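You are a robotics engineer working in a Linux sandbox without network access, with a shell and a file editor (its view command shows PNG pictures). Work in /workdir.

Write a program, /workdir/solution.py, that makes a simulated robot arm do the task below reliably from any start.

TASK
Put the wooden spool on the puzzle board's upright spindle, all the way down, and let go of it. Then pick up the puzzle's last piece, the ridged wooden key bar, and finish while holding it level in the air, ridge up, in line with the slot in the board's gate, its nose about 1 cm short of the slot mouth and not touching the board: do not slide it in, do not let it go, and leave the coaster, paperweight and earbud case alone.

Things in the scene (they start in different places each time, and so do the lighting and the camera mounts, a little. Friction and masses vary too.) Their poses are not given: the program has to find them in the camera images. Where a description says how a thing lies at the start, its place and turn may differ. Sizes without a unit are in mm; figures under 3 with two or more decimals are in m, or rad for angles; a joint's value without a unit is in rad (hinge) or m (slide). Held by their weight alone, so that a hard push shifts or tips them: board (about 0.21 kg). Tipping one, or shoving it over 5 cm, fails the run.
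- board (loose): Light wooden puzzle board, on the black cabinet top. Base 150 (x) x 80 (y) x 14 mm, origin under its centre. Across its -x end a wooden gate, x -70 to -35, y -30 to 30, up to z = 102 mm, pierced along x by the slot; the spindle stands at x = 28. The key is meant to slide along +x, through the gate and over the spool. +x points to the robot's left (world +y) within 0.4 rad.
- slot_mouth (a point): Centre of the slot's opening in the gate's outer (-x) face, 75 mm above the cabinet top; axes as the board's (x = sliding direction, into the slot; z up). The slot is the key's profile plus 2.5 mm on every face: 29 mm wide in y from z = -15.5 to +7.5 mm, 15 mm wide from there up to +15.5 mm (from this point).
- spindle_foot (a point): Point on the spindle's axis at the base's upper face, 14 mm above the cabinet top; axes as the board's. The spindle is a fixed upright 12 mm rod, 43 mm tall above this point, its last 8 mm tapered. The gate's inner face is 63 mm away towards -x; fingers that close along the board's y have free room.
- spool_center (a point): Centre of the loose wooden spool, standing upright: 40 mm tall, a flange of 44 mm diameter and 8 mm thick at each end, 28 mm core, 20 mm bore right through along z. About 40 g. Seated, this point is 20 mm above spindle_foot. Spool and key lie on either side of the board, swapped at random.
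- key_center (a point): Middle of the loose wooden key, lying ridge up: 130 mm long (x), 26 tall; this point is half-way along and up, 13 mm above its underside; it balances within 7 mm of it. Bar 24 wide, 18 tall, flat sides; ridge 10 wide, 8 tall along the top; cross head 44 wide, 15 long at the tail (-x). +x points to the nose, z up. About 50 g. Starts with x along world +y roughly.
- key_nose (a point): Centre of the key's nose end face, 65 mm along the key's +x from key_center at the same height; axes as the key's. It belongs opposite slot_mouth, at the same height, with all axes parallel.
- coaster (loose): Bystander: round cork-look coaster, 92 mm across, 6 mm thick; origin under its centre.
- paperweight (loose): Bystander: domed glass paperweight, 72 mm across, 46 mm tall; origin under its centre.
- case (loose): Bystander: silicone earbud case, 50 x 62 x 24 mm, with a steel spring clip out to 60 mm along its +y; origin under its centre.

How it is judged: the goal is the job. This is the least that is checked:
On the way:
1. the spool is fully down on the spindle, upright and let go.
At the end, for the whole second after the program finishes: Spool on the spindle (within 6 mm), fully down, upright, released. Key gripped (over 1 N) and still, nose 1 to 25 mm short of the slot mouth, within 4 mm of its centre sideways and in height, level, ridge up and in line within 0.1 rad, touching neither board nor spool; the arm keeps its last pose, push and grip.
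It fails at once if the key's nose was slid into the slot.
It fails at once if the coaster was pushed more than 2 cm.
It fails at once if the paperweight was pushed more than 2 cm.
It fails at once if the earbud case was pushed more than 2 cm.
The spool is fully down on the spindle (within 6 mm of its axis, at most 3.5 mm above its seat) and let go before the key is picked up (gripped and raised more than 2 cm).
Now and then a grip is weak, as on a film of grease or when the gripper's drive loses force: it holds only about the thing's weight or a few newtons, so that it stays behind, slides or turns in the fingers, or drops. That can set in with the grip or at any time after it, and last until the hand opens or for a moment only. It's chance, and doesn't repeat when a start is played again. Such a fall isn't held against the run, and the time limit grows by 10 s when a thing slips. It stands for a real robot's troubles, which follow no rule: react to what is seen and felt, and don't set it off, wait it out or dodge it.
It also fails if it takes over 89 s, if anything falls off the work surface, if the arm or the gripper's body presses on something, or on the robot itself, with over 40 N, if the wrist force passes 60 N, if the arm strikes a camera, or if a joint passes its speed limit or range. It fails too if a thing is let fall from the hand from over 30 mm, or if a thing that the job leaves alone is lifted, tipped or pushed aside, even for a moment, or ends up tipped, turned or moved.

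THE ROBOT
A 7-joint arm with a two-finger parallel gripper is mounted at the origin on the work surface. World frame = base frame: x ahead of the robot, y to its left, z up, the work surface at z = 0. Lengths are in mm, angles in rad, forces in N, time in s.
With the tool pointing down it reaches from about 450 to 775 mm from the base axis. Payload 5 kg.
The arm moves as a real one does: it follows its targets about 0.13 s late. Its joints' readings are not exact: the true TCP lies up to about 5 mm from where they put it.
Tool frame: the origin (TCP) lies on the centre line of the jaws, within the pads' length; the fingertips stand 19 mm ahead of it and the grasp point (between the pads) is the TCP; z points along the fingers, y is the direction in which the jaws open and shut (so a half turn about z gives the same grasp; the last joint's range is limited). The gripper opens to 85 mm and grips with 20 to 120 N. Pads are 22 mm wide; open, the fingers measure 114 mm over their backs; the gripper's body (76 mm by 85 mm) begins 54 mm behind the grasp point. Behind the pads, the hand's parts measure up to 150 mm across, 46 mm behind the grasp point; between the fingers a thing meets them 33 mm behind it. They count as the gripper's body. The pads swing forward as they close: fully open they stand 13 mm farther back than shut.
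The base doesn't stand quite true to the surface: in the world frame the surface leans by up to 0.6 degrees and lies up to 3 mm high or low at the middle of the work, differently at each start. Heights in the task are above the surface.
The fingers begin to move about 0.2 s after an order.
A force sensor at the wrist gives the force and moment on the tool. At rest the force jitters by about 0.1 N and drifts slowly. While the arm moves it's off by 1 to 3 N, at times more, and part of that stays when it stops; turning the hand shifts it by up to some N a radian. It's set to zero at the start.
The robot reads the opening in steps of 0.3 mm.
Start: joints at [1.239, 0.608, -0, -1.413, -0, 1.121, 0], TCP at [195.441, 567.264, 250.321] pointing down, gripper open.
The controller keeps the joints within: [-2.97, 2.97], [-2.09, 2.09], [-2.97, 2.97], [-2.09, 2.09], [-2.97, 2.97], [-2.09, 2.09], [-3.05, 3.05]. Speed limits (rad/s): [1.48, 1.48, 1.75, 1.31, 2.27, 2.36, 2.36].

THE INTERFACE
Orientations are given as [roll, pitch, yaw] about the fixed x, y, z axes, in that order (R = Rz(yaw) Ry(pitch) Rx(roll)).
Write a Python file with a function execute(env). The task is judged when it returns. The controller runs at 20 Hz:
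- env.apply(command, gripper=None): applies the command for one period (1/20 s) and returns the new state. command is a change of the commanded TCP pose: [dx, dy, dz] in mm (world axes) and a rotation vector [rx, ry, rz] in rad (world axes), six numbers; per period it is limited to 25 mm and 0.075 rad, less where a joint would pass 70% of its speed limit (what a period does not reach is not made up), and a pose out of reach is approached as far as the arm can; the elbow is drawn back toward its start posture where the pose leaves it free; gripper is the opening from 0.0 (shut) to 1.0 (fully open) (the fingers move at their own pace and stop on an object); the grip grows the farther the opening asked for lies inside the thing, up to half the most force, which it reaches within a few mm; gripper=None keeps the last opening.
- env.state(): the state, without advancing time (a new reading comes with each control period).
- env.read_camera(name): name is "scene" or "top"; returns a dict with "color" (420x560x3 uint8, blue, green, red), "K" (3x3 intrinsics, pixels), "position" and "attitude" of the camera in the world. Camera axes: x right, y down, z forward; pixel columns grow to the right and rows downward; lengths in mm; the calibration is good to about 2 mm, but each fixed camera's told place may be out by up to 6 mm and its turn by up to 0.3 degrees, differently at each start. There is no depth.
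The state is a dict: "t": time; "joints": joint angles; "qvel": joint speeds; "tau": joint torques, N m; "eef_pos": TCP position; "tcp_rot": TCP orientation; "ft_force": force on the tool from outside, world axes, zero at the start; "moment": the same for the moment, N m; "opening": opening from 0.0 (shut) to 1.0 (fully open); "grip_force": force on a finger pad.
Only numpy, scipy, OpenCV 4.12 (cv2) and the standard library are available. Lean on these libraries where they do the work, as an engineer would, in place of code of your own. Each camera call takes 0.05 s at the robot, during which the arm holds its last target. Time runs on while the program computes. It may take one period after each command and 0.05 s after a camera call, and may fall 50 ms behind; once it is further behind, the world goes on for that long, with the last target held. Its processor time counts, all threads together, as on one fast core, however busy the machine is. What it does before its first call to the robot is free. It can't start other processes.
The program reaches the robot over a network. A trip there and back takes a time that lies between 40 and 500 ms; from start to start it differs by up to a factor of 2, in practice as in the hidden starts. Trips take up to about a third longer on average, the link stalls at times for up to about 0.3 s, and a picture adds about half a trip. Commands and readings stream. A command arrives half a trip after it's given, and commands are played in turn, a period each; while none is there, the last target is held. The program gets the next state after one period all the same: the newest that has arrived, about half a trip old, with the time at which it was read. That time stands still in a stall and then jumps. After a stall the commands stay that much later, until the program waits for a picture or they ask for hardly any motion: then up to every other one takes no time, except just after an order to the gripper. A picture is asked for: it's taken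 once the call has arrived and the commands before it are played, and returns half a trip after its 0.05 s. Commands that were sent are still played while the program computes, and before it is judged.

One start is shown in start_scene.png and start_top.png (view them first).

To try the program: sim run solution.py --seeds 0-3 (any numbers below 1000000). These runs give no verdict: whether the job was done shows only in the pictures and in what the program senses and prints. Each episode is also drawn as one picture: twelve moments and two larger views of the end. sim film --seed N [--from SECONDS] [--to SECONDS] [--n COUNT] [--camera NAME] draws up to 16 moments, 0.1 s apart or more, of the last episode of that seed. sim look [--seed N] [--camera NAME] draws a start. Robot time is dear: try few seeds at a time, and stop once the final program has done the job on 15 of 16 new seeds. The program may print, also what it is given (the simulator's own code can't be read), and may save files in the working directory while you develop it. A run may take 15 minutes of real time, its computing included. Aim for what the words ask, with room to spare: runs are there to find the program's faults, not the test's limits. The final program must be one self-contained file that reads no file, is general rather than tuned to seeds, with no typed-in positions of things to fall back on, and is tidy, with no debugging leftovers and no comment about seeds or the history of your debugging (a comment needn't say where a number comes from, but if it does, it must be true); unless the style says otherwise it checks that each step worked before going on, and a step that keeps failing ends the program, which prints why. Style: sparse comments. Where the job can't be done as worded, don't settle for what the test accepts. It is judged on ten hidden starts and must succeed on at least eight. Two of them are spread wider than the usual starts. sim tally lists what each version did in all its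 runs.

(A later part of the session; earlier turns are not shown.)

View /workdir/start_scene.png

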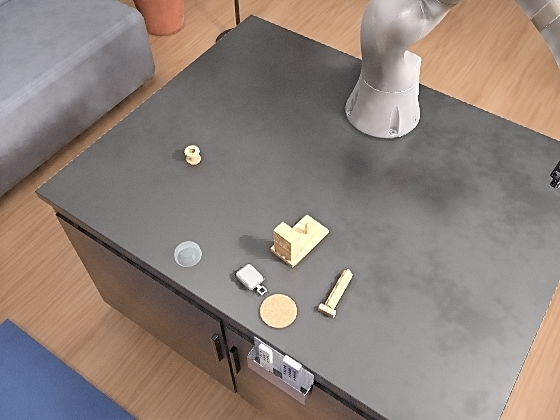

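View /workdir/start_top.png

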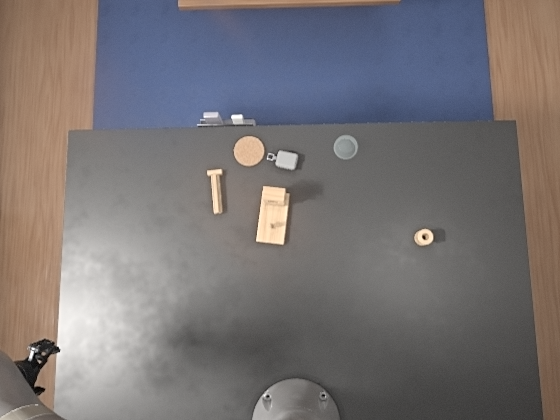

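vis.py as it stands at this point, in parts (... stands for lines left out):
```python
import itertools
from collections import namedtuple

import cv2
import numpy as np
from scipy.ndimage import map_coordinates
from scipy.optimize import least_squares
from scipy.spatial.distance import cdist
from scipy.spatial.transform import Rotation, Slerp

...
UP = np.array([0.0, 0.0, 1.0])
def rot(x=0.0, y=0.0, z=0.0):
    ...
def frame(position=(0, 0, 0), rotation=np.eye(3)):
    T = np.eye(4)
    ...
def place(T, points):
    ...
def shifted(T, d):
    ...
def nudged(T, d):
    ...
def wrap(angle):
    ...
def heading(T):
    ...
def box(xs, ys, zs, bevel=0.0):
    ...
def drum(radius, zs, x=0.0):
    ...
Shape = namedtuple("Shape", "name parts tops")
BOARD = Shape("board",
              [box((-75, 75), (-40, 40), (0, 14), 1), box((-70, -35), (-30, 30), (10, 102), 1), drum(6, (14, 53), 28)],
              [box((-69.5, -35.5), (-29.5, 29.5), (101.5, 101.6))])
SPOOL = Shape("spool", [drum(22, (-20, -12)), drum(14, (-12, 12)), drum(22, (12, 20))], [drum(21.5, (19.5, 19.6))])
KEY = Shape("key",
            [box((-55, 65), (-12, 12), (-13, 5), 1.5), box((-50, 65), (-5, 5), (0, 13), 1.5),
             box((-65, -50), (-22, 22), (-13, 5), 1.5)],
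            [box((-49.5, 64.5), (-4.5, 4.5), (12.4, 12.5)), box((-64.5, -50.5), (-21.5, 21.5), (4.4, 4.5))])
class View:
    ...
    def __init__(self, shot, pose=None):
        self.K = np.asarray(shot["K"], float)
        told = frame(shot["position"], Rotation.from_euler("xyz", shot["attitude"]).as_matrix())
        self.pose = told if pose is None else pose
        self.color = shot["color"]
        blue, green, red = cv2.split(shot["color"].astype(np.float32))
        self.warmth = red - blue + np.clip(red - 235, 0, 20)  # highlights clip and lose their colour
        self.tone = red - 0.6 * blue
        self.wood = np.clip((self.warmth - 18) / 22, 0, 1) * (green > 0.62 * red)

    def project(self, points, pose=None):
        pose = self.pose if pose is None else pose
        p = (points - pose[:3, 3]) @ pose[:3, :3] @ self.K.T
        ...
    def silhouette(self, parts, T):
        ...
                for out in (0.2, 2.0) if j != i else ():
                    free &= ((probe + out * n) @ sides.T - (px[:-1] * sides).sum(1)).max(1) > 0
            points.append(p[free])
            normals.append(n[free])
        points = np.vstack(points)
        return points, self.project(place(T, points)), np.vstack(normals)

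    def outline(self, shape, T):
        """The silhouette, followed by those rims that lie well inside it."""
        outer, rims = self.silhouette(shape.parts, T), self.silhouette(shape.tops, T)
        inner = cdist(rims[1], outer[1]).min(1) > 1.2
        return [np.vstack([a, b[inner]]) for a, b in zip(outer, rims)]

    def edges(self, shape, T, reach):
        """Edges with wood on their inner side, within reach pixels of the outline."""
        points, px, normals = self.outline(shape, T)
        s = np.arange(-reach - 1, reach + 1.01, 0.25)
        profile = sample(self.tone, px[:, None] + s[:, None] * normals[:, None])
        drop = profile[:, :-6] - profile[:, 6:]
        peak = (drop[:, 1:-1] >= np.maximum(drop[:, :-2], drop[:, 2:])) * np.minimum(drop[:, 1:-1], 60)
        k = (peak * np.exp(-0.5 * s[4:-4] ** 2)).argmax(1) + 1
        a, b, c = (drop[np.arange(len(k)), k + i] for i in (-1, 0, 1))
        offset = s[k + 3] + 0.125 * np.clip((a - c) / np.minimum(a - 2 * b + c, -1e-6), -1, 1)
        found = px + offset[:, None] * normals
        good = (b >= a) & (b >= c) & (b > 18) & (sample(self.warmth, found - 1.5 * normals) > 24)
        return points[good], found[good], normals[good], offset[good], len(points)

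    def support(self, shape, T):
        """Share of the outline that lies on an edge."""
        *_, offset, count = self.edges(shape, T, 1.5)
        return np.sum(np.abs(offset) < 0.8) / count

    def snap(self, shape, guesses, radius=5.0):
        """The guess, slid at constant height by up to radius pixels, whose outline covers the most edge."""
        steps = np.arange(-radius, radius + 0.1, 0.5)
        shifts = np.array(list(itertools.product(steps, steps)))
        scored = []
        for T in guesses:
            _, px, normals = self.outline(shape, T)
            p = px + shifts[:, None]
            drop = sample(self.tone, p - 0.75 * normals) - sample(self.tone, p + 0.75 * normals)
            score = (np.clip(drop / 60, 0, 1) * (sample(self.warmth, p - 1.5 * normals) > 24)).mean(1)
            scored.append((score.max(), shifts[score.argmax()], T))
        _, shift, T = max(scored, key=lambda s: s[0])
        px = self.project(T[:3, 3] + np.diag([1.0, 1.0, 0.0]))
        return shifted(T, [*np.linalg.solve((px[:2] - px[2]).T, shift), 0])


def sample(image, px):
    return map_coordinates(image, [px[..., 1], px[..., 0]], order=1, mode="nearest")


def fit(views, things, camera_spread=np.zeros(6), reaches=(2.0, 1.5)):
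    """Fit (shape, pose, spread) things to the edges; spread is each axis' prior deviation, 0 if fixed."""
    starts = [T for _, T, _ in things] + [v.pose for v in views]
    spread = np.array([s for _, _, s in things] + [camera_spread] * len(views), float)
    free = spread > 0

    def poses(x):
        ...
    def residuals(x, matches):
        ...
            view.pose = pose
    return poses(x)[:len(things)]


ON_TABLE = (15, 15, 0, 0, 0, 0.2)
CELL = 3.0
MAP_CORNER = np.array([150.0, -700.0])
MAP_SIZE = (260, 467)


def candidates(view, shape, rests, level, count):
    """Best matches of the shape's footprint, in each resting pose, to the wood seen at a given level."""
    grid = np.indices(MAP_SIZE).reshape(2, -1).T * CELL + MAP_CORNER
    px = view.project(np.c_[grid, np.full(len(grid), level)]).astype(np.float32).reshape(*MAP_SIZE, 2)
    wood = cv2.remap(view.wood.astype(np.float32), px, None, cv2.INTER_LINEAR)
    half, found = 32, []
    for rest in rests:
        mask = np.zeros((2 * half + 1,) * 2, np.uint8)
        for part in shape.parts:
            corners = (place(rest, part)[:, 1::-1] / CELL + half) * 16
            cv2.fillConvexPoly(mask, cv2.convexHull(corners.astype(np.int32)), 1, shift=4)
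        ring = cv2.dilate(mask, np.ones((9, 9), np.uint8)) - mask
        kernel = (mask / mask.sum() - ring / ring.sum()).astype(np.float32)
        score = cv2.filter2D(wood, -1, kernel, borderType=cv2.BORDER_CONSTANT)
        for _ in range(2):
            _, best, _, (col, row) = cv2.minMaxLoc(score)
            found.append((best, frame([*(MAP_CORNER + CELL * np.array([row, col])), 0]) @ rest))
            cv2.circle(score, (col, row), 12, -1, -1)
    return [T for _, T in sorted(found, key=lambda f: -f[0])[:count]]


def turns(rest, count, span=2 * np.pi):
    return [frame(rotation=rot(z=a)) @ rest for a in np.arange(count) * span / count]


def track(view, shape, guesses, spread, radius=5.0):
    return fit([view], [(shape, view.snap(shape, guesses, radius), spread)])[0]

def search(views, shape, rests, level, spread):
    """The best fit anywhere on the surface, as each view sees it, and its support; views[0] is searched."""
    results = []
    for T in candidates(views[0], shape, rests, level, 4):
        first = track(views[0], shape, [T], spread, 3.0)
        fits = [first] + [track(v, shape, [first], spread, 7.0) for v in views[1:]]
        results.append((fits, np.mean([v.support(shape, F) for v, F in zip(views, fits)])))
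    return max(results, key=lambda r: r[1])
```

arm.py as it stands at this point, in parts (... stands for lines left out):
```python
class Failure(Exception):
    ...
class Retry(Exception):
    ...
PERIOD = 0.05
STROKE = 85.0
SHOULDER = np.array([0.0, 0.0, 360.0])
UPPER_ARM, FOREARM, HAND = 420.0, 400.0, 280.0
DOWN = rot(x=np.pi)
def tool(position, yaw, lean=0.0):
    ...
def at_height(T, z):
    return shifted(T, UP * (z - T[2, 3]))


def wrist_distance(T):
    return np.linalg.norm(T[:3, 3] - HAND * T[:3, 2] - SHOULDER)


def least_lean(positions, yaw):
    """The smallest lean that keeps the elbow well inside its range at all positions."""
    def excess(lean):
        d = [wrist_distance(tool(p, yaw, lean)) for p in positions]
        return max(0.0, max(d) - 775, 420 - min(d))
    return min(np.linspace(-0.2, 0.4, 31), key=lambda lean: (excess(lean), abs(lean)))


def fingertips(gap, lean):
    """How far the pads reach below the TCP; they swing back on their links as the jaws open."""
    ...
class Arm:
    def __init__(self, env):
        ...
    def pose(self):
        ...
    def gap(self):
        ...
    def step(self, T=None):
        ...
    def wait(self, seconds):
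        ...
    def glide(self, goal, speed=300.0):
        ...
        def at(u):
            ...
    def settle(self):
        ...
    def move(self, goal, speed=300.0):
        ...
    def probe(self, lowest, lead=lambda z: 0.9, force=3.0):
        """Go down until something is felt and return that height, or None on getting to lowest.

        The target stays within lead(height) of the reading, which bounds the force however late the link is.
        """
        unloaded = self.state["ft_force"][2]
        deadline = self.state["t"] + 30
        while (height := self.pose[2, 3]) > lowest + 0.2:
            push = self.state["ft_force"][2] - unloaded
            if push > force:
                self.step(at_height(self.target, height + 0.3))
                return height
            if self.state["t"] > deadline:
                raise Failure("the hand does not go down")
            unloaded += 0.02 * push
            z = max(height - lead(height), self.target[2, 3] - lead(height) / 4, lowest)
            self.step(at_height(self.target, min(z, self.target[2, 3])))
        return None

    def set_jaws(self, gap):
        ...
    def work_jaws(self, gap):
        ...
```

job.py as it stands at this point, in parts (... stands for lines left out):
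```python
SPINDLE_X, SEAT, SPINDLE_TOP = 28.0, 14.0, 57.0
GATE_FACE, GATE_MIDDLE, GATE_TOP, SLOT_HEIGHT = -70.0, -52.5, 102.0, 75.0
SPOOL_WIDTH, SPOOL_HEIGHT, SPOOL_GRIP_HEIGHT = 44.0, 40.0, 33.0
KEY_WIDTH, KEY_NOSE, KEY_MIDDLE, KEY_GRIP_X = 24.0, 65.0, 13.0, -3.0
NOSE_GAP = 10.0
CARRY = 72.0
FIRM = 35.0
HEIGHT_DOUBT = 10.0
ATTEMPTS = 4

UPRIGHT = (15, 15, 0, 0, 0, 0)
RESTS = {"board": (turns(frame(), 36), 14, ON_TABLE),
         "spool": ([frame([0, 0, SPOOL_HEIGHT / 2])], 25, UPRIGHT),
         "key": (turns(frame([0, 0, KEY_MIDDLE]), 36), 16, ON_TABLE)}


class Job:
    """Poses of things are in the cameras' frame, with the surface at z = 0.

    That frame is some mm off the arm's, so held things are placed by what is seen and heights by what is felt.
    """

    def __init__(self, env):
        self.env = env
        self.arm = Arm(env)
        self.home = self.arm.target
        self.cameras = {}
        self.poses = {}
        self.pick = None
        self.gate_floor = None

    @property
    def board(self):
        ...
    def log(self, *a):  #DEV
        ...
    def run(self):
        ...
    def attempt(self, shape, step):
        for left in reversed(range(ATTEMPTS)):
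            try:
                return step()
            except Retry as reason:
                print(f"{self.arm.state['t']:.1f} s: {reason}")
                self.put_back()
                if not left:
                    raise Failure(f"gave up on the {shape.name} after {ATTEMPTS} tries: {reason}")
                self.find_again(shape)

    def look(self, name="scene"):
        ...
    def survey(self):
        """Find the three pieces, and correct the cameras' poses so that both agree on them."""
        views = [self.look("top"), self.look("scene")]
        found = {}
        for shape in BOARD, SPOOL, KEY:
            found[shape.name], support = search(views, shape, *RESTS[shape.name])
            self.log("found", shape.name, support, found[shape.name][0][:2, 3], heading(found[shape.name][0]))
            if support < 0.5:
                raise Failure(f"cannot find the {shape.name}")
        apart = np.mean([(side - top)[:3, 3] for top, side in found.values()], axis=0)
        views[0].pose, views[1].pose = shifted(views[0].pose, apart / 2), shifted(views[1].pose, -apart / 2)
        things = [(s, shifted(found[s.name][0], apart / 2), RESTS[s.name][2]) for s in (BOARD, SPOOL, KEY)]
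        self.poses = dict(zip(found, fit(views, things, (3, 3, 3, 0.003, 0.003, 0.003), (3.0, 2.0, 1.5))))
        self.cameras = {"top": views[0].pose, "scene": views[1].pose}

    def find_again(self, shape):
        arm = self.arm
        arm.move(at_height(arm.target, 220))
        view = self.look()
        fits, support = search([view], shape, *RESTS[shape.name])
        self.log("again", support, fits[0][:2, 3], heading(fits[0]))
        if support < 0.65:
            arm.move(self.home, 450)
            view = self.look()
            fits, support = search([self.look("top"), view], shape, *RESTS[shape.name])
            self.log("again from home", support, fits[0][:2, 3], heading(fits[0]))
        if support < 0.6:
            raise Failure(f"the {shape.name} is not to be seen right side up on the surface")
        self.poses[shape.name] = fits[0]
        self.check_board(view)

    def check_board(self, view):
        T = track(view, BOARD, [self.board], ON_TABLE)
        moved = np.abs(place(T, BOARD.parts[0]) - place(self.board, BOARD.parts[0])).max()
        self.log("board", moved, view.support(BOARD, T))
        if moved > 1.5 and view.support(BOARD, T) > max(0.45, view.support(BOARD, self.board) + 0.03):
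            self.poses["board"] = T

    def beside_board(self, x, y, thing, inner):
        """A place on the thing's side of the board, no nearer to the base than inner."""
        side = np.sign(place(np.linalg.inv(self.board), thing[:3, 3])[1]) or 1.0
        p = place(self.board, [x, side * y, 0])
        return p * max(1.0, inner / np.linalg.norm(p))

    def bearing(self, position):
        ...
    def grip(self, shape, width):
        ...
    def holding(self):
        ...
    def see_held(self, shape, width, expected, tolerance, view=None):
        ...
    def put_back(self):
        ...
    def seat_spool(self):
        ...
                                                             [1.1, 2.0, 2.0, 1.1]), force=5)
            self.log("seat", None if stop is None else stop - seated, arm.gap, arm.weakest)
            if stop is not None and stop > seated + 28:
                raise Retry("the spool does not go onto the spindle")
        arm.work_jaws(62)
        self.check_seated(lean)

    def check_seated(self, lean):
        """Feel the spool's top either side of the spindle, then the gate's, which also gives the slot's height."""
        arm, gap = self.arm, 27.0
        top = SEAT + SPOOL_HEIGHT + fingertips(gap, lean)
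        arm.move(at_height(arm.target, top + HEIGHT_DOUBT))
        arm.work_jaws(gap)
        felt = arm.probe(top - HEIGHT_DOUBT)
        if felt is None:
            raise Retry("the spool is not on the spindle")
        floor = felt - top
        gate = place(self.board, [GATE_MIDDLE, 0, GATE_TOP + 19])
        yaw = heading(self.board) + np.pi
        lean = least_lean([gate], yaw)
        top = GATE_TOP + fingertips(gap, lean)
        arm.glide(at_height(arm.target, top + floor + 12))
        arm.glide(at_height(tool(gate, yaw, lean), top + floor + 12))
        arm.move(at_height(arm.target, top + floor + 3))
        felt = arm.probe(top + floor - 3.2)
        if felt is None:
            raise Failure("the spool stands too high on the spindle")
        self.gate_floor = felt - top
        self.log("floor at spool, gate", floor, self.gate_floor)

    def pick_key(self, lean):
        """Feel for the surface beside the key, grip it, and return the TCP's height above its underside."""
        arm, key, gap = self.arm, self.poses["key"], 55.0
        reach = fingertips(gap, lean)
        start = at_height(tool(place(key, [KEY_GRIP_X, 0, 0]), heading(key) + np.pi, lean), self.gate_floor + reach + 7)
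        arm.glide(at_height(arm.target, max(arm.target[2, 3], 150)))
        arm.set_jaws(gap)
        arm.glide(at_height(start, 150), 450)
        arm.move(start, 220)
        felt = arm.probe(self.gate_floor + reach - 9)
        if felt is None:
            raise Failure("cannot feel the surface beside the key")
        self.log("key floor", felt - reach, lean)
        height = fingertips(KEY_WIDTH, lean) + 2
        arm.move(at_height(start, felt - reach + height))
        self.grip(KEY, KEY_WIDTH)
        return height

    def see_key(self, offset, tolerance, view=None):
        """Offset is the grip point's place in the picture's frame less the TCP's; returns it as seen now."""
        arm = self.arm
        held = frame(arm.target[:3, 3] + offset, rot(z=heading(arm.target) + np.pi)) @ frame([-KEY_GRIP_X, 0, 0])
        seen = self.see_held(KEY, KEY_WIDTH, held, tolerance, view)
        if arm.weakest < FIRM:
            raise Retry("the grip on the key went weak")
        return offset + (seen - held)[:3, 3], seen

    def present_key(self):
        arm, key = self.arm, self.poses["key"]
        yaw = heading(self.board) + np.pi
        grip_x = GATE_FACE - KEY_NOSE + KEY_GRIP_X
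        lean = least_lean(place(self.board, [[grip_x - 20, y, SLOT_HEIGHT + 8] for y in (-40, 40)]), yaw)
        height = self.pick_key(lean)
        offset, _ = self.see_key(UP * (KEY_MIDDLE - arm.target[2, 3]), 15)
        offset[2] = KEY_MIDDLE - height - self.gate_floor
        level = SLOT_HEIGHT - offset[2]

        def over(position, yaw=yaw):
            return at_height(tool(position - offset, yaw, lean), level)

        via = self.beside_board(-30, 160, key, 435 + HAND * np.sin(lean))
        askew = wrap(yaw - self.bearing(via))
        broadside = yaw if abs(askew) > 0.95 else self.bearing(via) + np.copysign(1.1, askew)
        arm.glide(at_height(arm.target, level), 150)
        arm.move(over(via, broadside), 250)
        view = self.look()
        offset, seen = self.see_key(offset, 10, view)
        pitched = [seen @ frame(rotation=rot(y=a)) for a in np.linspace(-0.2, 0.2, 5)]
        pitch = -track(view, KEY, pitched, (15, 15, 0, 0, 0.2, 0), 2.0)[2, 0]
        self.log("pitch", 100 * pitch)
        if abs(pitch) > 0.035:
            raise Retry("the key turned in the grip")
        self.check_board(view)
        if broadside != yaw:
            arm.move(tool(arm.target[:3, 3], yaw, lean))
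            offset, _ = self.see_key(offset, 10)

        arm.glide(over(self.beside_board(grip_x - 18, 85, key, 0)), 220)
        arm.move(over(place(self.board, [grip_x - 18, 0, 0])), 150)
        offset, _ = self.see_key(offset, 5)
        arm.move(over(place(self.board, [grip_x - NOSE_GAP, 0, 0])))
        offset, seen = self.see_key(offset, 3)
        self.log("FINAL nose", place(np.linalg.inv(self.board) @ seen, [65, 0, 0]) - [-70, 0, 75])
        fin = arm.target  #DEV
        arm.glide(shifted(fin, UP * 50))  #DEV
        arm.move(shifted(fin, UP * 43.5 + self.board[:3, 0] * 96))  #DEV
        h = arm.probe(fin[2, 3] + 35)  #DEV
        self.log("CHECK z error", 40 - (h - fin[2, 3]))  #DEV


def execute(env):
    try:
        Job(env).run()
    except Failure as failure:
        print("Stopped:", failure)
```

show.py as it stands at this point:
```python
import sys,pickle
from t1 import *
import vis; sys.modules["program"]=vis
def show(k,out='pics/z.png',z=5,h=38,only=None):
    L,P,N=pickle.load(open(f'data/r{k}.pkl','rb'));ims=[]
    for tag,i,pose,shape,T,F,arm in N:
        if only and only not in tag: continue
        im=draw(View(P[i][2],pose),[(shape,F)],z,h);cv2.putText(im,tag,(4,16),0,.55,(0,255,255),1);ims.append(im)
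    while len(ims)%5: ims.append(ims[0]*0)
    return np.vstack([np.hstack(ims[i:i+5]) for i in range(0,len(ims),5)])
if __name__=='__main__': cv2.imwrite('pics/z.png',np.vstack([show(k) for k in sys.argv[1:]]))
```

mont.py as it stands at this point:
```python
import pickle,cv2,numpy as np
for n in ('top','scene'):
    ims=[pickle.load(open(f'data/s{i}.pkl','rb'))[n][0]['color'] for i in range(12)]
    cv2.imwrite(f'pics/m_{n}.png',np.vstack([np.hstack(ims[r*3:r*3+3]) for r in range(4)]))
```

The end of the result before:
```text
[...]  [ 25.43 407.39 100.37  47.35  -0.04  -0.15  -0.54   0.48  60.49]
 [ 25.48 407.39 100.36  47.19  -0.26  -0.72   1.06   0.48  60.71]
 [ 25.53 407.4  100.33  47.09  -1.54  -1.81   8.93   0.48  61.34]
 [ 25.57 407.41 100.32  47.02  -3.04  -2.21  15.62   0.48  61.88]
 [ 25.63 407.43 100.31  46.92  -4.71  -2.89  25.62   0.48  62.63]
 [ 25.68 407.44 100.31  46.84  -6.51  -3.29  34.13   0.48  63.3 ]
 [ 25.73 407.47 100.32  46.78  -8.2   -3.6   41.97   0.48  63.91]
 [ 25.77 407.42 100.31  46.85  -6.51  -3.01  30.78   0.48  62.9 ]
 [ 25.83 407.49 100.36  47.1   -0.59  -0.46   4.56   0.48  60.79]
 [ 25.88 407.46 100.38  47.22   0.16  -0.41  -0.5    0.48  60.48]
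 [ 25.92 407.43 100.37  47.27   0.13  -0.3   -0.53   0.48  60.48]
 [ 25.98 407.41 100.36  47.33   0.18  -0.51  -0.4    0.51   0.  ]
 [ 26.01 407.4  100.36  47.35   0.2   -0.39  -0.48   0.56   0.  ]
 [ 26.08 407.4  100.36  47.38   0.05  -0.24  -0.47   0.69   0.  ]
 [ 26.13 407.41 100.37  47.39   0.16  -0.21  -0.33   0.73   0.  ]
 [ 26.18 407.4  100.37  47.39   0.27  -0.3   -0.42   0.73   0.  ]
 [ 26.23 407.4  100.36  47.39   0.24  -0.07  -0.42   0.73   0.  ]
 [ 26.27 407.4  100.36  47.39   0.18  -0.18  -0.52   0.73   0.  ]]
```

```bash
cd /workdir; python3 - <<'E'
def sub(s,a,b):
    assert s.count(a)==1,(s.count(a),a)
    return s.replace(a,b)
s=open('vis.py').read()
a=s.index("    def outline(");b=s.index("def sample(")
s=s[:a]+'''    def outline(self, shape, T):
        """The silhouette and the rims well inside it; the last array marks the silhouette."""
        outer, rims = self.silhouette(shape.parts, T), self.silhouette(shape.tops, T)
        inner = cdist(rims[1], outer[1]).min(1) > 1.2
        points, px, normals = (np.vstack([a, b[inner]]) for a, b in zip(outer, rims))
        return points, px, normals, np.arange(len(px)) < len(outer[1])

    def contrast(self, px, normals, outer):
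        """Drop in tone from the wood outwards; in front of other wood, a rise counts as well."""
        drop = sample(self.tone, px - 0.75 * normals) - sample(self.tone, px + 0.75 * normals)
        drop = np.where(outer & (sample(self.warmth, px + 3 * normals) > 45), np.abs(drop), drop)
        return drop * (sample(self.warmth, px - 1.5 * normals) > 24)

    def edges(self, shape, T, reach):
        """Model points with an edge within reach pixels: the points, the edges, their normals and offsets."""
        points, px, normals, outer = self.outline(shape, T)
        s = np.arange(-reach - 0.25, reach + 0.26, 0.25)
        drop = self.contrast(px + s[:, None, None] * normals, normals, outer).T
        peak = (drop[:, 1:-1] >= np.maximum(drop[:, :-2], drop[:, 2:])) * np.minimum(drop[:, 1:-1], 60)
        k = (peak * np.exp(-0.5 * s[1:-1] ** 2)).argmax(1) + 1
        a, b, c = (drop[np.arange(len(k)), k + i] for i in (-1, 0, 1))
        offset = s[k] + 0.125 * np.clip((a - c) / np.minimum(a - 2 * b + c, -1e-6), -1, 1)
        good = (b >= np.maximum(a, c)) & (b > 18) & (np.minimum(a, c) > 0)
        return points[good], (px + offset[:, None] * normals)[good], normals[good], offset[good]

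    def support(self, shape, T):
        """Share of the silhouette that lies on an edge."""
        _, px, normals = self.silhouette(shape.parts, T)
        near = px + np.array([-0.4, 0, 0.4])[:, None, None] * normals
        return np.mean(self.contrast(near, normals, True).max(0) > 20)

    def snap(self, shape, guesses, radius):
        """The guess, slid at constant height by up to radius pixels, whose outline covers the most edge."""
        steps = np.arange(-radius, radius + 0.1, 0.5)
        shifts = np.array(list(itertools.product(steps, steps)))
        scored = []
        for T in guesses:
            _, px, normals, outer = self.outline(shape, T)
            score = np.clip(self.contrast(px + shifts[:, None], normals, outer) / 60, 0, 1).mean(1)
            score -= 0.005 * np.linalg.norm(shifts, axis=1)
            scored.append((score.max(), shifts[score.argmax()], T))
        _, shift, T = max(scored, key=lambda s: s[0])
        px = self.project(T[:3, 3] + np.diag([1.0, 1.0, 0.0]))
        return shifted(T, [*np.linalg.solve((px[:2] - px[2]).T, shift), 0])


'''+s[b:]
s=sub(s,"        self.wood = np.clip((self.warmth - 18) / 22, 0, 1) * (green > 0.62 * red)\n",
'''        self.wood = np.clip((self.warmth - 18) / 22, 0, 1) * (green > 0.62 * red)
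        _, labels, stats, _ = cv2.connectedComponentsWithStats((self.wood > 0.5).astype(np.uint8))
        floor = (labels > 0) & (stats[labels, cv2.CC_STAT_AREA] > 6000)
        self.wood[cv2.dilate(floor.astype(np.uint8), np.ones((5, 5), np.uint8)) > 0] = 0
''')
s=sub(s,"borderType=cv2.BORDER_CONSTANT","borderType=cv2.BORDER_REPLICATE")
s=sub(s,"MAP_SIZE = (260, 467)","MAP_SIZE = (250, 467)")
s=sub(s,"def turns(rest, count, span=2 * np.pi):\n    return [frame(rotation=rot(z=a)) @ rest for a in np.arange(count) * span / count]",
"def turns(height, count):\n    return [frame(UP * height, rot(z=a)) for a in np.linspace(0, 2 * np.pi, count, endpoint=False)]")
open('vis.py','w').write(s)

s=open('arm.py').read()
s=sub(s,'''def least_lean(positions, yaw):
    """The smallest lean that keeps the elbow well inside its range at all positions."""
    def excess(lean):
        d = [wrist_distance(tool(p, yaw, lean)) for p in positions]
        return max(0.0, max(d) - 775, 420 - min(d))''','''def least_lean(*stops):
    """The smallest lean that keeps the elbow inside its range at each (position, yaw)."""
    def excess(lean):
        d = [wrist_distance(tool(p, yaw, lean)) for p, yaw in stops]
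        return max(0.0, max(d) - 775, 428 - min(d))''')
s=sub(s,"np.linspace(-0.2, 0.4, 31)","np.linspace(-0.16, 0.4, 29)")
s=sub(s,'''        unloaded = self.state["ft_force"][2]
''','''        give = np.clip(np.linalg.norm(self.target[:2, 3]) / 560, 0.6, 1.2) ** 1.2  # the arm is stiffer near its base
        unloaded = self.state["ft_force"][2]
''')
s=sub(s,"z = max(height - lead(height), self.target[2, 3] - lead(height) / 4, lowest)","ahead = give * lead(height)\n            z = max(height - ahead, self.target[2, 3] - ahead / 4, lowest)")
s+='''
    def squeeze(self, width):
        """Shut the jaws on a thing, easing in over the last millimetres."""
        self.work_jaws(width + 1.5)
        for gap in width - np.arange(0, 3.1, 0.75):
            self.set_jaws(gap)
            self.step()
        self.set_jaws(0)
        self.wait(0.55)
        self.weakest = self.state["grip_force"]
'''
open('arm.py','w').write(s)

s=open('job.py').read()
a=s.index("UPRIGHT =");b=s.index("class Job")
s=s[:a]+'''UPRIGHT = (15, 15, 0, 0, 0, 0)
# Resting poses, level of the footprint and spread of the fit.
RESTS = {"board": (turns(0, 36), 14, ON_TABLE),
         "spool": (turns(SPOOL_HEIGHT / 2, 1), 25, UPRIGHT),
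         "key": (turns(KEY_MIDDLE, 36), 16, ON_TABLE)}


@dataclass
class Hold:
    shape: Shape
    width: float
    grip_x: float
    offset: np.ndarray  # from the TCP to the thing's axis at grip_x, as last seen
    seen_from: np.ndarray


'''+s[b:]
s=sub(s,"        self.pick = None\n        self.gate_floor = None\n","        self.pick = self.hold = None\n        self.gate_floor = self.key_floor = None\n        self.tries = 0\n")
s=sub(s,'''        for left in reversed(range(ATTEMPTS)):
            try:''','''        for tries in range(ATTEMPTS):
            self.tries = tries
            try:''')
s=sub(s,"if not left:","if tries == ATTEMPTS - 1:")
a=s.index("    def beside_board(");b=s.index("    def check_seated(")
s=s[:a]+'''    def on_board(self, T):
        return place(np.linalg.inv(self.board), T[:3, 3])

    def beside_board(self, x, y, thing, inner=0.0):
        """A place on the thing's side of the board, no nearer to the base than inner."""
        p = place(self.board, [x, np.copysign(y, self.on_board(thing)[1]), 0])
        return p * max(1.0, inner / np.linalg.norm(p))

    def bearing(self, position):
        d = self.cameras["scene"][:3, 3] - position
        return np.arctan2(d[1], d[0])

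    def grip(self, shape, width, grip_x):
        """Grip the thing where it rests, and see how it sits in the hand."""
        arm = self.arm
        self.pick = arm.target
        for _ in range(3):
            arm.squeeze(width)
            self.log("grip", arm.gap, arm.weakest, arm.state["ft_force"])
            if abs(arm.gap - width) < 4.5 and arm.weakest > FIRM:
                offset = place(self.poses[shape.name], [grip_x, 0, 0]) - arm.target[:3, 3]
                self.hold = Hold(shape, width, grip_x, offset, arm.target)
                self.see_held(self.look(), 15)
                return
            arm.work_jaws(width + 20)
        raise Retry(f"no firm grip on the {shape.name}")

    @property
    def holding(self):
        return self.arm.jaws == 0 and self.arm.gap > 4

    def see_held(self, view, slack):
        """Where the held thing is, given its height. If it has not followed the hand, it has slipped."""
        arm, hold = self.arm, self.hold
        hand, name = arm.target, hold.shape.name
        expected = frame(hand[:3, 3] + hold.offset, rot(z=heading(hand) + np.pi)) @ frame([-hold.grip_x, 0, 0])
        seen = track(view, hold.shape, [expected], UPRIGHT)
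        surprise = (seen - expected)[:3, 3]
        # A grip that is off along the pads shows as a shift when the hand turns, and errors grow with travel.
        swing = (hand - hold.seen_from)[:3, 0] * [1, 1, 0]
        off_centre = np.clip(surprise @ swing / (swing @ swing + 1e-9), -8, 8)
        allowed = (slack + 0.005 * np.linalg.norm((hand - hold.seen_from)[:2, 3])) * (1 + 0.3 * self.tries)
        self.log("seen", name, surprise[:2], np.linalg.norm(surprise - off_centre * swing), "of", allowed, "support", view.support(hold.shape, seen), arm.weakest)
        self.env.note(name, view, hold.shape, expected, seen, arm.pose)  #DEV
        arm.step()
        if abs(arm.gap - hold.width) > 4.5:
            raise Retry(f"the {name} slipped out of the grip")
        if np.linalg.norm(surprise - off_centre * swing) > allowed or view.support(hold.shape, seen) < 0.2:
            raise Retry(f"the {name} moved in the grip")
        if hold.shape is KEY and arm.weakest < FIRM:
            raise Retry("the grip on the key went weak")
        hold.offset, hold.seen_from = hold.offset + surprise, hand
        return seen

    def carrying(self, position, height, yaw, lean):
        """The hand's pose that brings the held thing's grip point over a position."""
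        return at_height(tool(position - self.hold.offset, yaw, lean), height)

    def put_back(self):
        """Set whatever is still in the hand down where it was picked up, and open."""
        arm = self.arm
        arm.wait(0.2)
        rest = self.pick[2, 3]
        if self.holding and arm.target[2, 3] > rest + 1:
            clear = rest + (GATE_TOP + 25 if abs(self.on_board(arm.target)[1]) < 110 else CARRY)
            arm.glide(at_height(arm.target, clear))
            arm.glide(at_height(self.pick, clear))
            arm.move(at_height(self.pick, rest + 60))
            if self.holding:
                arm.probe(rest + 3, lambda z: np.clip(z - rest - 22, 1.5, 10), force=8)
        arm.work_jaws(70)

    def seat_spool(self):
        arm, spool = self.arm, self.poses["spool"]
        seated, tip, carry = SPOOL_GRIP_HEIGHT + np.array([SEAT, SPINDLE_TOP, CARRY])
        spindle = place(self.board, [SPINDLE_X, 0, seated])
        square = heading(self.board) + np.pi
        yaw = square + np.clip(wrap(self.bearing(spindle) - square), -0.25, 0.25)  # so that a finger hides less
        x, y, _ = self.on_board(spool)
        pick_yaw = square + np.pi / 2 if abs(x) < 110 and abs(y) < 100 else yaw
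        lean = least_lean((spindle, yaw), (spool[:3, 3], pick_yaw))
        grasp = at_height(tool(spool[:3, 3], pick_yaw, lean), SPOOL_GRIP_HEIGHT)
        arm.set_jaws(74)
        arm.glide(at_height(grasp, 150), 450)
        arm.move(grasp, 220)
        self.grip(SPOOL, SPOOL_WIDTH, 0)

        arm.glide(at_height(grasp, carry), 150)
        arm.move(self.carrying(self.beside_board(SPINDLE_X, 130, spool, 430), carry, yaw, lean), 250)
        view = self.look()
        self.see_held(view, 5.5)
        self.check_board(view)
        arm.glide(self.carrying(place(self.board, [SPINDLE_X, 0, 0]), carry, yaw, lean), 180)
        arm.move(at_height(arm.target, tip + 7))
        if self.holding:
            zones = [seated + 7, seated + 9, tip - 12, tip - 10]
            stop = arm.probe(seated - 7, lambda z: np.interp(z, zones, [1.1, 2.0, 2.0, 1.4]), force=5)
            self.log("seat", None if stop is None else stop - seated, arm.gap, arm.weakest)
            if stop is not None and stop > seated + 28:
                raise Retry("the spool does not go onto the spindle")
        arm.work_jaws(62)
        self.check_seated(lean)

'''+s[b:]
s=sub(s,"least_lean([gate], yaw)","least_lean((gate, yaw))")
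a=s.index("    def pick_key(");b=s.index("        fin = arm.target")
s=s[:a]+'''    def pick_key(self, lean):
        """Grip the key with the pads just clear of the surface; returns the TCP's height above the surface."""
        arm, key, gap = self.arm, self.poses["key"], 55.0
        reach, height = fingertips(gap, lean), fingertips(KEY_WIDTH, lean) + 2
        grasp = tool(place(key, [KEY_GRIP_X, 0, 0]), heading(key) + np.pi, lean)
        arm.glide(at_height(arm.target, max(arm.target[2, 3], 150)))
        arm.set_jaws(gap)
        arm.glide(at_height(grasp, 150), 450)
        if self.key_floor is None or np.linalg.norm((grasp - self.pick)[:2, 3]) > 25:
            arm.move(at_height(grasp, self.gate_floor + reach + 7), 220)
            felt = arm.probe(self.gate_floor + reach - 9)
            if felt is None:
                raise Failure("cannot feel the surface beside the key")
            self.key_floor = felt - reach
            self.log("key floor", self.key_floor, lean)
        arm.move(at_height(grasp, self.key_floor + height), 220)
        self.grip(KEY, KEY_WIDTH, KEY_GRIP_X)
        return height

    def present_key(self):
        arm, key = self.arm, self.poses["key"]
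        yaw = heading(self.board) + np.pi
        touching = GATE_FACE - KEY_NOSE + KEY_GRIP_X
        stops = [(place(self.board, [touching - 20, y, SLOT_HEIGHT]), yaw) for y in (-40, 40)]
        lean = least_lean((key[:3, 3], heading(key) + np.pi), *stops)
        level = self.pick_key(lean) + self.gate_floor + SLOT_HEIGHT - KEY_MIDDLE
        self.hold.offset[2] = SLOT_HEIGHT - level
        arm.glide(at_height(arm.target, level), 150)
        x, y, _ = self.on_board(key)
        if abs(y) < 120:
            arm.glide(self.carrying(self.beside_board(x, 140, key), level, heading(arm.target), lean), 200)

        # Seen from the side, both ends show, and with them whether the key has turned in the fingers.
        via = self.beside_board(-30, 160, key, 440 + HAND * np.sin(lean))
        askew = wrap(yaw - self.bearing(via))
        broadside = yaw if abs(askew) > 0.95 else self.bearing(via) + np.copysign(1.1, askew)
        arm.move(self.carrying(via, level, broadside, lean), 250)
        view = self.look()
        seen = self.see_held(view, 2.5)
        pitched = [seen @ frame(rotation=rot(y=a)) for a in np.linspace(-0.2, 0.2, 5)]
        self.log("pitch", -100 * track(view, KEY, pitched, (15, 15, 0, 0, 0.2, 0), 2.0)[2, 0])
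        if abs(track(view, KEY, pitched, (15, 15, 0, 0, 0.2, 0), 2.0)[2, 0]) > 0.03:
            raise Retry("the key turned in the grip")
        self.check_board(view)
        if broadside != yaw:
            arm.move(tool(arm.target[:3, 3], yaw, lean))
            self.see_held(self.look(), 2.2)

        arm.glide(self.carrying(self.beside_board(touching - 18, 85, key), level, yaw, lean), 220)
        for gap in 18, NOSE_GAP, NOSE_GAP, NOSE_GAP:
            arm.move(self.carrying(place(self.board, [touching - gap, 0, 0]), level, yaw, lean), 150)
            nose = self.on_board(self.see_held(self.look(), 2.0) @ frame([KEY_NOSE, 0, 0]))
            if np.hypot(nose[0] - GATE_FACE + NOSE_GAP, nose[1]) < 1.5:
                print(f"Done: nose {GATE_FACE - nose[0]:.1f} mm short of the slot, {nose[1]:.1f} mm to the side")
                return
        raise Retry("the key does not stay in line with the slot")


'''+s[s.index("def execute"):]
open('job.py','w').write(s)
s=open('vis.py').read()
s=sub(s,"import namedtuple\n","import namedtuple\nfrom dataclasses import dataclass\n")
open('vis.py','w').write(s)
E
cat > t6.py <<'E'
from show import *
import glob
np.set_printoptions(linewidth=200,suppress=True,precision=2)
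UPR=(15,15,0,0,0,0)
R={"board": (turns(0, 36), 14, ON_TABLE),"spool": (turns(20, 1), 25, UPR),"key": (turns(13, 36), 16, ON_TABLE)}
for k in (375681,374507,400827,366132):
    L,P,N=pickle.load(open(f'data/r{k}.pkl','rb'));o=[]
    for tag,i,pose,shape,T,F,arm in N:
        sh=KEY if tag=='key' else SPOOL;v=View(P[i][2],pose);G=track(v,sh,[T],UPR);o.append('%s %.2f'%((G-F)[:2,3],v.support(sh,G)))
    print(k,*o)
for i in range(12):
    d=pickle.load(open(f'data/s{i}.pkl','rb'));t=time.process_time()
    V=[View(d['top'][0]),View(d['scene'][0])];o=[]
    for sh in BOARD,SPOOL,KEY:
        F,s=search(V,sh,*R[sh.name]);G,s2=search(V[1:],sh,*R[sh.name])
        # erase the thing and see what is found in its place
        W=[]
        for v,T,n in zip(V,F,('top','scene')):
            im=v.color.copy();cv2.fillConvexPoly(im,cv2.convexHull(v.silhouette(sh.parts,T)[1].astype(np.int32)),(110,110,110));cv2.polylines(im,[cv2.convexHull(v.silhouette(sh.parts,T)[1].astype(np.int32))],True,(110,110,110),6);W.append(View({**d[n][0],'color':im}))
        o.append('%s both %.2f one %.2f d %.1f | absent %.2f %.2f'%(sh.name,s,s2,np.abs(G[0]-F[1]).max(),search(W,sh,*R[sh.name])[1],search(W[1:],sh,*R[sh.name])[1]))
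    print(i,*o,sep='   ')
E
OMP_NUM_THREADS=1 python3 t6.py
```

```text
375681 [ 0.01 -0.02] 0.92 [ 0.04 -0.02] 1.00 [0.04 0.01] 0.58 [ 0.03 -0.03] 0.73 [ 0.   -0.01] 0.59 [ 0.02 -0.02] 0.54 [-0. -0.] 0.55
374507 [ 0.07 -0.03] 0.91 [0. 0.] 0.88 [0. 0.] 0.80 [0.01 0.01] 0.74 [0. 0.] 0.62 [ 0. -0.] 0.46 [0. 0.] 0.54
400827 [0. 0.] 0.94 [0. 0.] 0.94 [-0.  0.] 0.68 [-0.01  0.08] 0.55 [-1.14  0.11] 0.39 [-0.01 -0.01] 0.34 [-0.12 -0.03] 0.46
366132 [0.06 0.01] 0.85 [0.   0.02] 0.58 [0.08 0.05] 0.79 [0. 0.] 0.79 [-0.   -0.01] 0.77 [0.01 0.03] 0.81 [-0.01 -0.01] 0.79 [0. 0.] 0.80
0   board both 0.98 one 0.96 d 0.0 | absent 0.26 0.27   spool both 1.00 one 1.00 d 0.1 | absent 0.35 0.44   key both 0.94 one 0.91 d 0.0 | absent 0.44 0.45
1   board both 1.00 one 1.00 d 0.0 | absent 0.25 0.20   spool both 1.00 one 1.00 d 0.0 | absent 0.37 0.36   key both 1.00 one 1.00 d 0.0 | absent 0.45 0.44
2   board both 0.99 one 0.98 d 0.0 | absent 0.26 0.24   spool both 1.00 one 1.00 d 0.0 | absent 0.41 0.36   key both 0.99 one 0.98 d 0.0 | absent 0.44 0.45
3   board both 0.99 one 0.99 d 0.0 | absent 0.23 0.25   spool both 1.00 one 0.30 d 23.7 | absent 0.36 0.42   key both 0.97 one 0.94 d 0.1 | absent 0.38 0.32
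4   board both 0.98 one 0.97 d 0.1 | absent 0.27 0.15   spool both 1.00 one 0.38 d 24.7 | absent 0.43 0.39   key both 0.93 one 0.88 d 0.1 | absent 0.44 0.42
5   board both 1.00 one 1.00 d 0.0 | absent 0.27 0.16   spool both 1.00 one 1.00 d 0.0 | absent 0.39 0.39   key both 1.00 one 1.00 d 0.0 | absent 0.42 0.32
6   board both 0.95 one 0.91 d 0.0 | absent 0.29 0.23   spool both 1.00 one 1.00 d 0.0 | absent 0.45 0.38   key both 0.99 one 0.98 d 0.1 | absent 0.44 0.55
7   board both 0.96 one 0.93 d 0.2 | absent 0.25 0.24   spool both 1.00 one 0.37 d 24.8 | absent 0.34 0.39   key both 0.91 one 0.85 d 0.1 | absent 0.46 0.32
8   board both 0.96 one 0.89 d 0.1 | absent 0.27 0.27   spool both 1.00 one 1.00 d 0.0 | absent 0.36 0.30   key both 1.00 one 0.99 d 0.0 | absent 0.41 0.33
9   board both 1.00 one 1.00 d 0.0 | absent 0.29 0.17   spool both 1.00 one 1.00 d 0.0 | absent 0.36 0.38   key both 1.00 one 1.00 d 0.0 | absent 0.43 0.32
10   board both 0.98 one 0.19 d 29.0 | absent 0.24 0.22   spool both 1.00 one 0.32 d 569.1 | absent 0.37 0.32   key both 0.92 one 0.86 d 0.1 | absent 0.37 0.36
11   board both 1.00 one 1.00 d 0.0 | absent 0.31 0.14   spool both 1.00 one 0.32 d 26.4 | absent 0.35 0.28   key both 0.98 one 0.96 d 0.1 | absent 0.45 0.45
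```

```bash
cd /workdir; sed -i 's/first = track(views\[0\], shape, \[T\], spread, 3.0)/first = track(views[0], shape, [T], spread, 3.0 if views[1:] else 8.0)/' vis.py
sed -i 's/support < 0.5:/support < FOUND:/; s/support < 0.65:/support < FOUND:/; s/support < 0.6:/support < FOUND:/; s/^ATTEMPTS = 4/ATTEMPTS = 4\nFOUND = 0.7/; s/seen) < 0.2:/seen) < 0.25:/' job.py
cat vis.py arm.py job.py tail.py > dev.py; sim run dev.py --seeds 12-19 | grep -v drawn
```

```text
seed 12: ran (56.88 s, 2.31 s of it while the program computed)
  peaks (forces smoothed over 0.04 s; joint_speed as a share of its limit): {'wrist_N': 25.37, 'joint_speed': 0.47}
  printed:
    0.0 found board 1.0 [550.42  79.38] 2.88
    0.0 found spool 1.0 [ 478.3  -337.78] 0.0
    0.0 found key 1.0 [383.   395.11] -3.13
    8.7 grip 41.09 59.05 [-1.77  1.86 10.39]
    8.7 seen spool [0.03 0.17] 0.17 of 15.0 support 0.69 59.05
    12.1 seen spool [ 1.55 -0.15] 1.56 of 7.0 support 0.86 59.05
    12.4 board 0.2 1.0
    26.3 seat -1.66 40.79 59.05
    35.6 floor at spool, gate 2.82 3.85
    44.1 key floor 0.49 0.0
    46.2 grip 22.47 58.51 [-1.44 -0.41  9.01]
    46.2 seen key [-0.06  0.45] 0.45 of 15.0 support 0.63 58.51
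    49.6 seen key [-1.19 -1.72] 0.56 of 3.95 support 0.76 58.43
    50.0 pitch 1.22
    50.0 board 0.26 0.82
    51.2 seen key [-0.73  0.79] 1.01 of 2.2 support 0.58 58.43
    54.0 seen key [1.26 0.97] 1.59 of 3.02 support 0.6 58.43
    55.1 seen key [-0.37 -0.32] 0.49 of 2.05 support 0.61 58.43
    Done: nose 9.7 mm short of the slot, 0.4 mm to the side
    log 375306
seed 13: ran (50.96 s, 2.32 s of it while the program computed)
  peaks (forces smoothed over 0.04 s; joint_speed as a share of its limit): {'wrist_N': 28.25, 'joint_speed': 0.44}
  printed:
    0.0 found board 1.0 [501.77 114.15] 2.95
    0.0 found spool 1.0 [ 610.09 -226.57] 0.0
    0.0 found key 1.0 [463.2  416.17] -2.7
    8.2 grip 41.39 59.48 [-0.78  1.1   7.66]
    8.2 seen spool [-1.02 -4.52] 4.64 of 15.0 support 0.59 59.48
    11.4 seen spool [1.46 1.77] 2.3 of 6.87 support 0.8 59.48
    11.6 board 0.24 1.0
    25.4 seat 1.24 41.09 59.48
    33.9 floor at spool, gate 3.04 2.86
    38.7 key floor 4.67 0.0
    41.0 grip 22.47 58.68 [-0.53 -0.57  7.39]
    41.0 seen key [ 2.52 -4.57] 5.22 of 15.0 support 0.62 58.68
    44.0 seen key [0.04 1.3 ] 0.19 of 3.37 support 0.73 58.52
    44.2 pitch 1.17
    44.2 board 0.58 0.99
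    45.6 seen key [-0.36 -0.75] 0.04 of 2.2 support 0.58 58.52
    48.3 seen key [-1.52  0.12] 1.52 of 3.02 support 0.65 58.52
    49.3 seen key [ 0.11 -0.14] 0.18 of 2.03 support 0.66 58.52
    Done: nose 10.1 mm short of the slot, 0.1 mm to the side
    log 406284
seed 14: ran (51.03 s, 2.06 s of it while the program computed)
  peaks (forces smoothed over 0.04 s; joint_speed as a share of its limit): {'wrist_N': 24.75, 'joint_speed': 0.39}
  printed:
    0.0 found board 1.0 [504.89 -38.19] -2.85
    0.0 found spool 0.99 [483.56 381.29] 0.0
    0.0 found key 1.0 [ 545.23 -331.45] 2.7
    6.5 grip 42.57 4.55 [ 0.2   0.29 -0.26]
    8.4 grip 41.09 59.45 [-1.09 -0.54  7.64]
    8.4 seen spool [-0.82  1.45] 1.67 of 15.0 support 0.76 59.45
    11.6 seen spool [-0.46  1.93] 1.98 of 7.04 support 1.0 59.45
    11.9 board 0.21 1.0
    25.1 seat 1.22 41.09 59.45
    33.8 floor at spool, gate 1.87 2.44
    39.0 key floor 3.84 0.0
    41.2 grip 22.47 58.86 [-0.1   0.74  5.99]
    41.2 seen key [-0.2  -0.34] 0.39 of 15.0 support 0.81 58.86
    43.8 seen key [1.56 0.89] 1.26 of 3.27 support 0.81 58.68
    44.1 pitch -0.14
    44.1 board 0.19 0.97
    45.6 seen key [-0.47  3.85] 0.57 of 2.2 support 0.61 58.68
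    48.4 seen key [ 0.21 -1.11] 1.13 of 2.99 support 0.62 58.68
    49.3 seen key [-0.21 -0.26] 0.34 of 2.04 support 0.56 58.68
    Done: nose 9.7 mm short of the slot, 0.2 mm to the side
    log 389414
seed 15: ran (50.43 s, 1.18 s of it while the program computed)
  peaks (forces smoothed over 0.04 s; joint_speed as a share of its limit): {'wrist_N': 28.55, 'joint_speed': 0.47}
  printed:
    0.0 found board 0.99 [511.34  13.51] 2.78
    0.0 found spool 0.94 [455.58 243.52] 0.0
    0.0 found key 1.0 [ 467.45 -245.6 ] -2.84
    5.6 grip 41.09 59.23 [-2.84 -1.78 15.14]
    5.6 seen spool [-0.01 -3.21] 3.21 of 15.0 support 0.73 59.23
    8.2 seen spool [-1.19 -0.3 ] 1.22 of 6.11 support 0.78 59.22
    8.7 board 0.99 0.96
    22.4 seat -1.27 41.09 59.22
    31.9 floor at spool, gate -0.5 -0.17
    40.4 key floor -2.4 0.0
    42.4 grip 22.47 58.38 [-1.41  0.34 10.67]
    42.4 seen key [-0.22  1.72] 1.74 of 15.0 support 0.67 58.38
    45.2 seen key [ 0.87 -6.27] 1.45 of 2.98 support 0.79 58.38
    45.4 pitch 1.29
    45.4 board 0.7 1.0
    47.9 seen key [ 0.78 -0.6 ] 0.98 of 3.03 support 0.71 58.38
    48.8 seen key [ 0.25 -0.04] 0.26 of 2.04 support 0.66 58.38
    Done: nose 10.3 mm short of the slot, -0.1 mm to the side
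    log 369373
seed 16: ran (48.69 s, 1.17 s of it while the program computed)
  peaks (forces smoothed over 0.04 s; joint_speed as a share of its limit): {'wrist_N': 24.83, 'joint_speed': 0.48}
  printed:
    0.0 found board 1.0 [469.91 152.94] 3.02
    0.0 found spool 1.0 [ 517.29 -223.72] 0.0
    0.0 found key 1.0 [551.19 294.71] 3.0
    6.7 grip 41.09 59.12 [-2.55  1.05 10.23]
    6.7 seen spool [-0.21 -1.21] 1.23 of 15.0 support 0.79 59.12
    9.9 seen spool [ 1.75 -0.4 ] 1.79 of 6.83 support 0.92 59.12
    10.2 board 0.2 1.0
    24.0 seat -1.54 41.09 59.12
    31.6 floor at spool, gate 4.15 4.45
    36.5 key floor 4.13 0.0
    38.5 grip 22.47 58.83 [-2.2  -0.02  6.7 ]
    38.5 seen key [-0.08 -3.51] 3.51 of 15.0 support 0.58 58.83
    41.2 seen key [-0.26 -1.42] 0.46 of 2.69 support 0.76 58.56
    41.6 pitch 0.78
    41.6 board 0.3 1.0
    43.0 seen key [0.11 1.48] 0.61 of 2.2 support 0.55 58.56
    45.9 seen key [-1.1  -0.07] 1.1 of 3.02 support 0.64 58.56
    47.1 seen key [0.25 0.17] 0.3 of 2.03 support 0.63 58.56
    Done: nose 10.2 mm short of the slot, -0.2 mm to the side
    log 377240
seed 17: ran (50.44 s, 1.33 s of it while the program computed)
  peaks (forces smoothed over 0.04 s; joint_speed as a share of its limit): {'wrist_N': 26.47, 'joint_speed': 0.49}
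  printed:
    0.0 found board 0.97 [616.47  61.1 ] 3.03
    0.0 found spool 1.0 [593.39 321.85] 0.0
    0.0 found key 0.94 [ 474.03 -300.06] -3.04
    6.3 grip 41.68 59.04 [-1.87 -1.12 11.03]
    6.3 seen spool [ 4.46 -3.82] 5.87 of 15.0 support 0.72 59.04
    9.0 seen spool [-4.05  0.83] 4.14 of 6.12 support 0.7 59.04
    9.3 board 0.26 0.91
    21.9 seat -1.92 41.39 59.04
    30.0 floor at spool, gate 4.21 4.79
    37.7 key floor 0.69 0.04
    39.9 grip 22.47 58.55 [-1.2   0.57  8.91]
    39.9 seen key [ 0.58 -0.4 ] 0.71 of 15.0 support 0.49 58.55
    43.1 seen key [-1.22 -4.65] 1.18 of 3.75 support 0.63 58.41
    43.4 pitch 1.18
    43.4 board 0.57 0.94
    44.4 seen key [0.61 1.23] 0.3 of 2.2 support 0.53 58.41
    47.5 seen key [1.38 0.24] 1.4 of 3.03 support 0.51 58.41
    48.7 seen key [ 0.15 -0.12] 0.19 of 2.05 support 0.5 58.41
    Done: nose 10.2 mm short of the slot, 0.1 mm to the side
    log 399435
seed 18: ran (78.19 s, 2.98 s of it while the program computed)
  peaks (forces smoothed over 0.04 s; joint_speed as a share of its limit): {'wrist_N': 25.14, 'joint_speed': 0.48}
  printed:
    0.0 found board 1.0 [500.45 105.36] 2.8
    0.0 found spool 1.0 [650.27 295.07] 0.0
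    0.0 found key 0.99 [ 417.86 -401.66] -2.88
    7.1 grip 41.39 59.74 [-0.52 -0.69  5.59]
    7.1 seen spool [-0.81 -2.51] 2.63 of 15.0 support 0.61 59.74
    10.1 seen spool [-0.82  0.32] 0.88 of 6.21 support 0.71 59.74
    10.4 board 0.28 0.94
    25.0 seat -2.62 41.39 59.74
    33.5 floor at spool, gate 3.46 4.46
    41.1 key floor 2.58 0.0
    43.2 grip 22.47 58.59 [-1.08  0.65  8.58]
    43.2 seen key [-0.59  3.2 ] 3.26 of 15.0 support 0.63 58.59
    46.6 seen key [ 0.44 -8.88] 3.2 of 4.24 support 0.77 58.53
    46.9 pitch 1.14
    46.9 board 0.33 1.0
    47.8 seen key [0.48 1.29] 0.15 of 2.2 support 0.74 58.53
    50.6 seen key [ 3.04 -0.5 ] 3.08 of 3.04 support 0.66 58.53
    51.0 s: the key moved in the grip
    62.5 again 1.0 [ 411.39 -401.46] -2.91
    62.5 board 0.26 1.0
    67.7 grip 22.47 58.56 [-1.09  1.4   8.52]
    67.7 seen key [-0.2  3.2] 3.21 of 19.5 support 0.64 58.56
    71.3 seen key [ 0.12 -8.82] 3.25 of 5.49 support 0.75 58.56
    71.7 pitch 1.72
    71.7 board 0.38 1.0
    72.7 seen key [0.33 1.44] 0.34 of 2.86 support 0.75 58.56
    75.5 seen key [ 3.02 -0.47] 3.05 of 3.95 support 0.64 58.56
    76.5 seen key [-0.06  0.11] 0.13 of 2.67 support 0.67 58.56
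    Done: nose 9.9 mm short of the slot, -0.1 mm to the side
    log 374002
seed 19: ran (49.92 s, 2.17 s of it while the program computed)
  peaks (forces smoothed over 0.04 s; joint_speed as a share of its limit): {'wrist_N': 24.0, 'joint_speed': 0.53}
  printed:
    0.0 found board 0.97 [629.83 184.01] 2.79
    0.0 found spool 0.98 [400.95 256.92] 0.0
    0.0 found key 0.93 [ 501.61 -198.56] 3.11
    7.0 grip 41.39 57.91 [-2.8  -1.81 19.09]
    7.0 seen spool [-1.53 -4.79] 5.03 of 15.0 support 0.7 57.91
    10.1 seen spool [0.96 1.2 ] 1.54 of 6.71 support 0.58 57.91
    10.4 board 0.65 0.93
    21.9 seat 2.2 41.09 57.91
    29.6 floor at spool, gate 3.97 4.61
    37.6 key floor 0.28 0.12
    39.8 grip 22.47 58.38 [-1.56  0.57  9.88]
    39.8 seen key [ 1.39 -4.58] 4.78 of 15.0 support 0.47 58.38
    42.8 seen key [-1.3  -3.23] 0.38 of 3.74 support 0.62 58.38
    43.1 pitch 1.26
    43.1 board 0.41 0.96
    44.0 seen key [0.46 0.49] 0.21 of 2.2 support 0.52 58.38
    47.0 seen key [1.35 1.27] 1.86 of 3.03 support 0.58 58.38
    48.1 seen key [-0.05  0.18] 0.19 of 2.04 support 0.55 58.38
    Done: nose 9.9 mm short of the slot, -0.1 mm to the side
    log 390432
8 run
```

```bash
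cd /workdir; cat > t7.py <<'E'
from show import *
import glob
np.set_printoptions(linewidth=200,suppress=True,precision=2)
UPR=(15,15,0,0,0,0);rows=[]
for k in (375681,374507,400827,366132,375306,406284,389414,369373,377240,399435,374002,390432):
    L,P,N=pickle.load(open(f'data/r{k}.pkl','rb'))
    for tag,i,pose,shape,T,F,arm in N:
        if tag!='key' or F[2,3]<50: continue
        v=View(P[i][2],pose);d=pose[:3,3]-F[:3,3];ask=abs(wrap(heading(F)+np.pi-np.arctan2(d[1],d[0])))
        p=-track(v,KEY,[F@frame(rotation=rot(y=a)) for a in np.linspace(-.2,.2,5)],(15,15,0,0,.2,0),2.0)[2,0]
        s=[np.linalg.norm((track(v,KEY,[F@frame(rotation=rot(y=a))],UPR)-F)[:2,3]) for a in (-.08,.08)]
        rows.append((ask,p*100,*s))
print(np.array(sorted(rows)))
E
OMP_NUM_THREADS=1 python3 t7.py
```

```text
[[  0.19 -14.8    2.3    2.64]
 [  0.35  -1.55   2.01   2.24]
 [  0.36  -5.33   1.99   2.43]
 [  0.36  -3.21   2.     2.25]
 [  0.42 -10.4    2.2    3.36]
 [  0.42  -4.1    2.24   3.28]
 [  0.46   1.46   2.57   3.01]
 [  0.49   1.12   2.34   2.39]
 [  0.49  -7.12   2.19   2.78]
 [  0.5    0.76   2.39   2.64]
 [  0.59  -8.18   3.3    2.83]
 [  0.6    0.18   1.76   1.97]
 [  0.6   -0.52   1.57   2.14]
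 [  0.66  -0.01   1.25   1.28]
 [  0.7    0.93   1.54   1.56]
 [  0.71   2.89   1.46   1.57]
 [  0.75  -1.45   1.81   2.62]
 [  0.75  -0.41   1.84   2.66]
 [  0.75  -0.8    2.11   2.54]
 [  0.81   0.39   1.98   2.15]
 [  0.82  -0.14   1.7    2.37]
 [  0.84  -0.08   2.41   2.88]
 [  0.93   2.45   1.88   1.55]
 [  0.94   0.8    0.72   2.  ]
 [  0.94  -0.48   1.73   2.03]
 [  0.94  -1.24   2.07   2.68]
 [  0.94   5.61   2.57   1.81]
 [  0.95   1.7    2.04   1.42]
 [  0.95   1.45   1.78   1.53]
 [  0.95  -0.54   1.56   2.07]
 [  0.95   4.24   2.48   2.2 ]
 [  0.95   3.86   2.24   2.29]
 [  1.02   1.29   2.29   1.01]
 [  1.04   2.23   1.61   0.84]
 [  1.05   2.89   1.61   0.66]
 [  1.1    1.17   1.65   1.01]
 [  1.1    0.78   1.21   1.13]
 [  1.1   -0.14   1.27   1.53]
 [  1.1    1.22   1.     1.09]
 [  1.1    0.78   1.5    1.51]
 [  1.1    0.13   0.87   1.04]
 [  1.1    0.2    1.26   1.87]
 [  1.1    1.26   1.98   1.96]
 [  1.1    1.18   2.28   1.99]
 [  1.1    1.72   1.61   2.02]
 [  1.1    1.14   1.49   1.67]
 [  1.16  -7.65   0.99   2.59]
 [  1.16  -0.36   1.36   1.07]
 [  1.22  -0.1    1.55   0.88]
 [  1.23  -1.02   0.96   1.47]]
```

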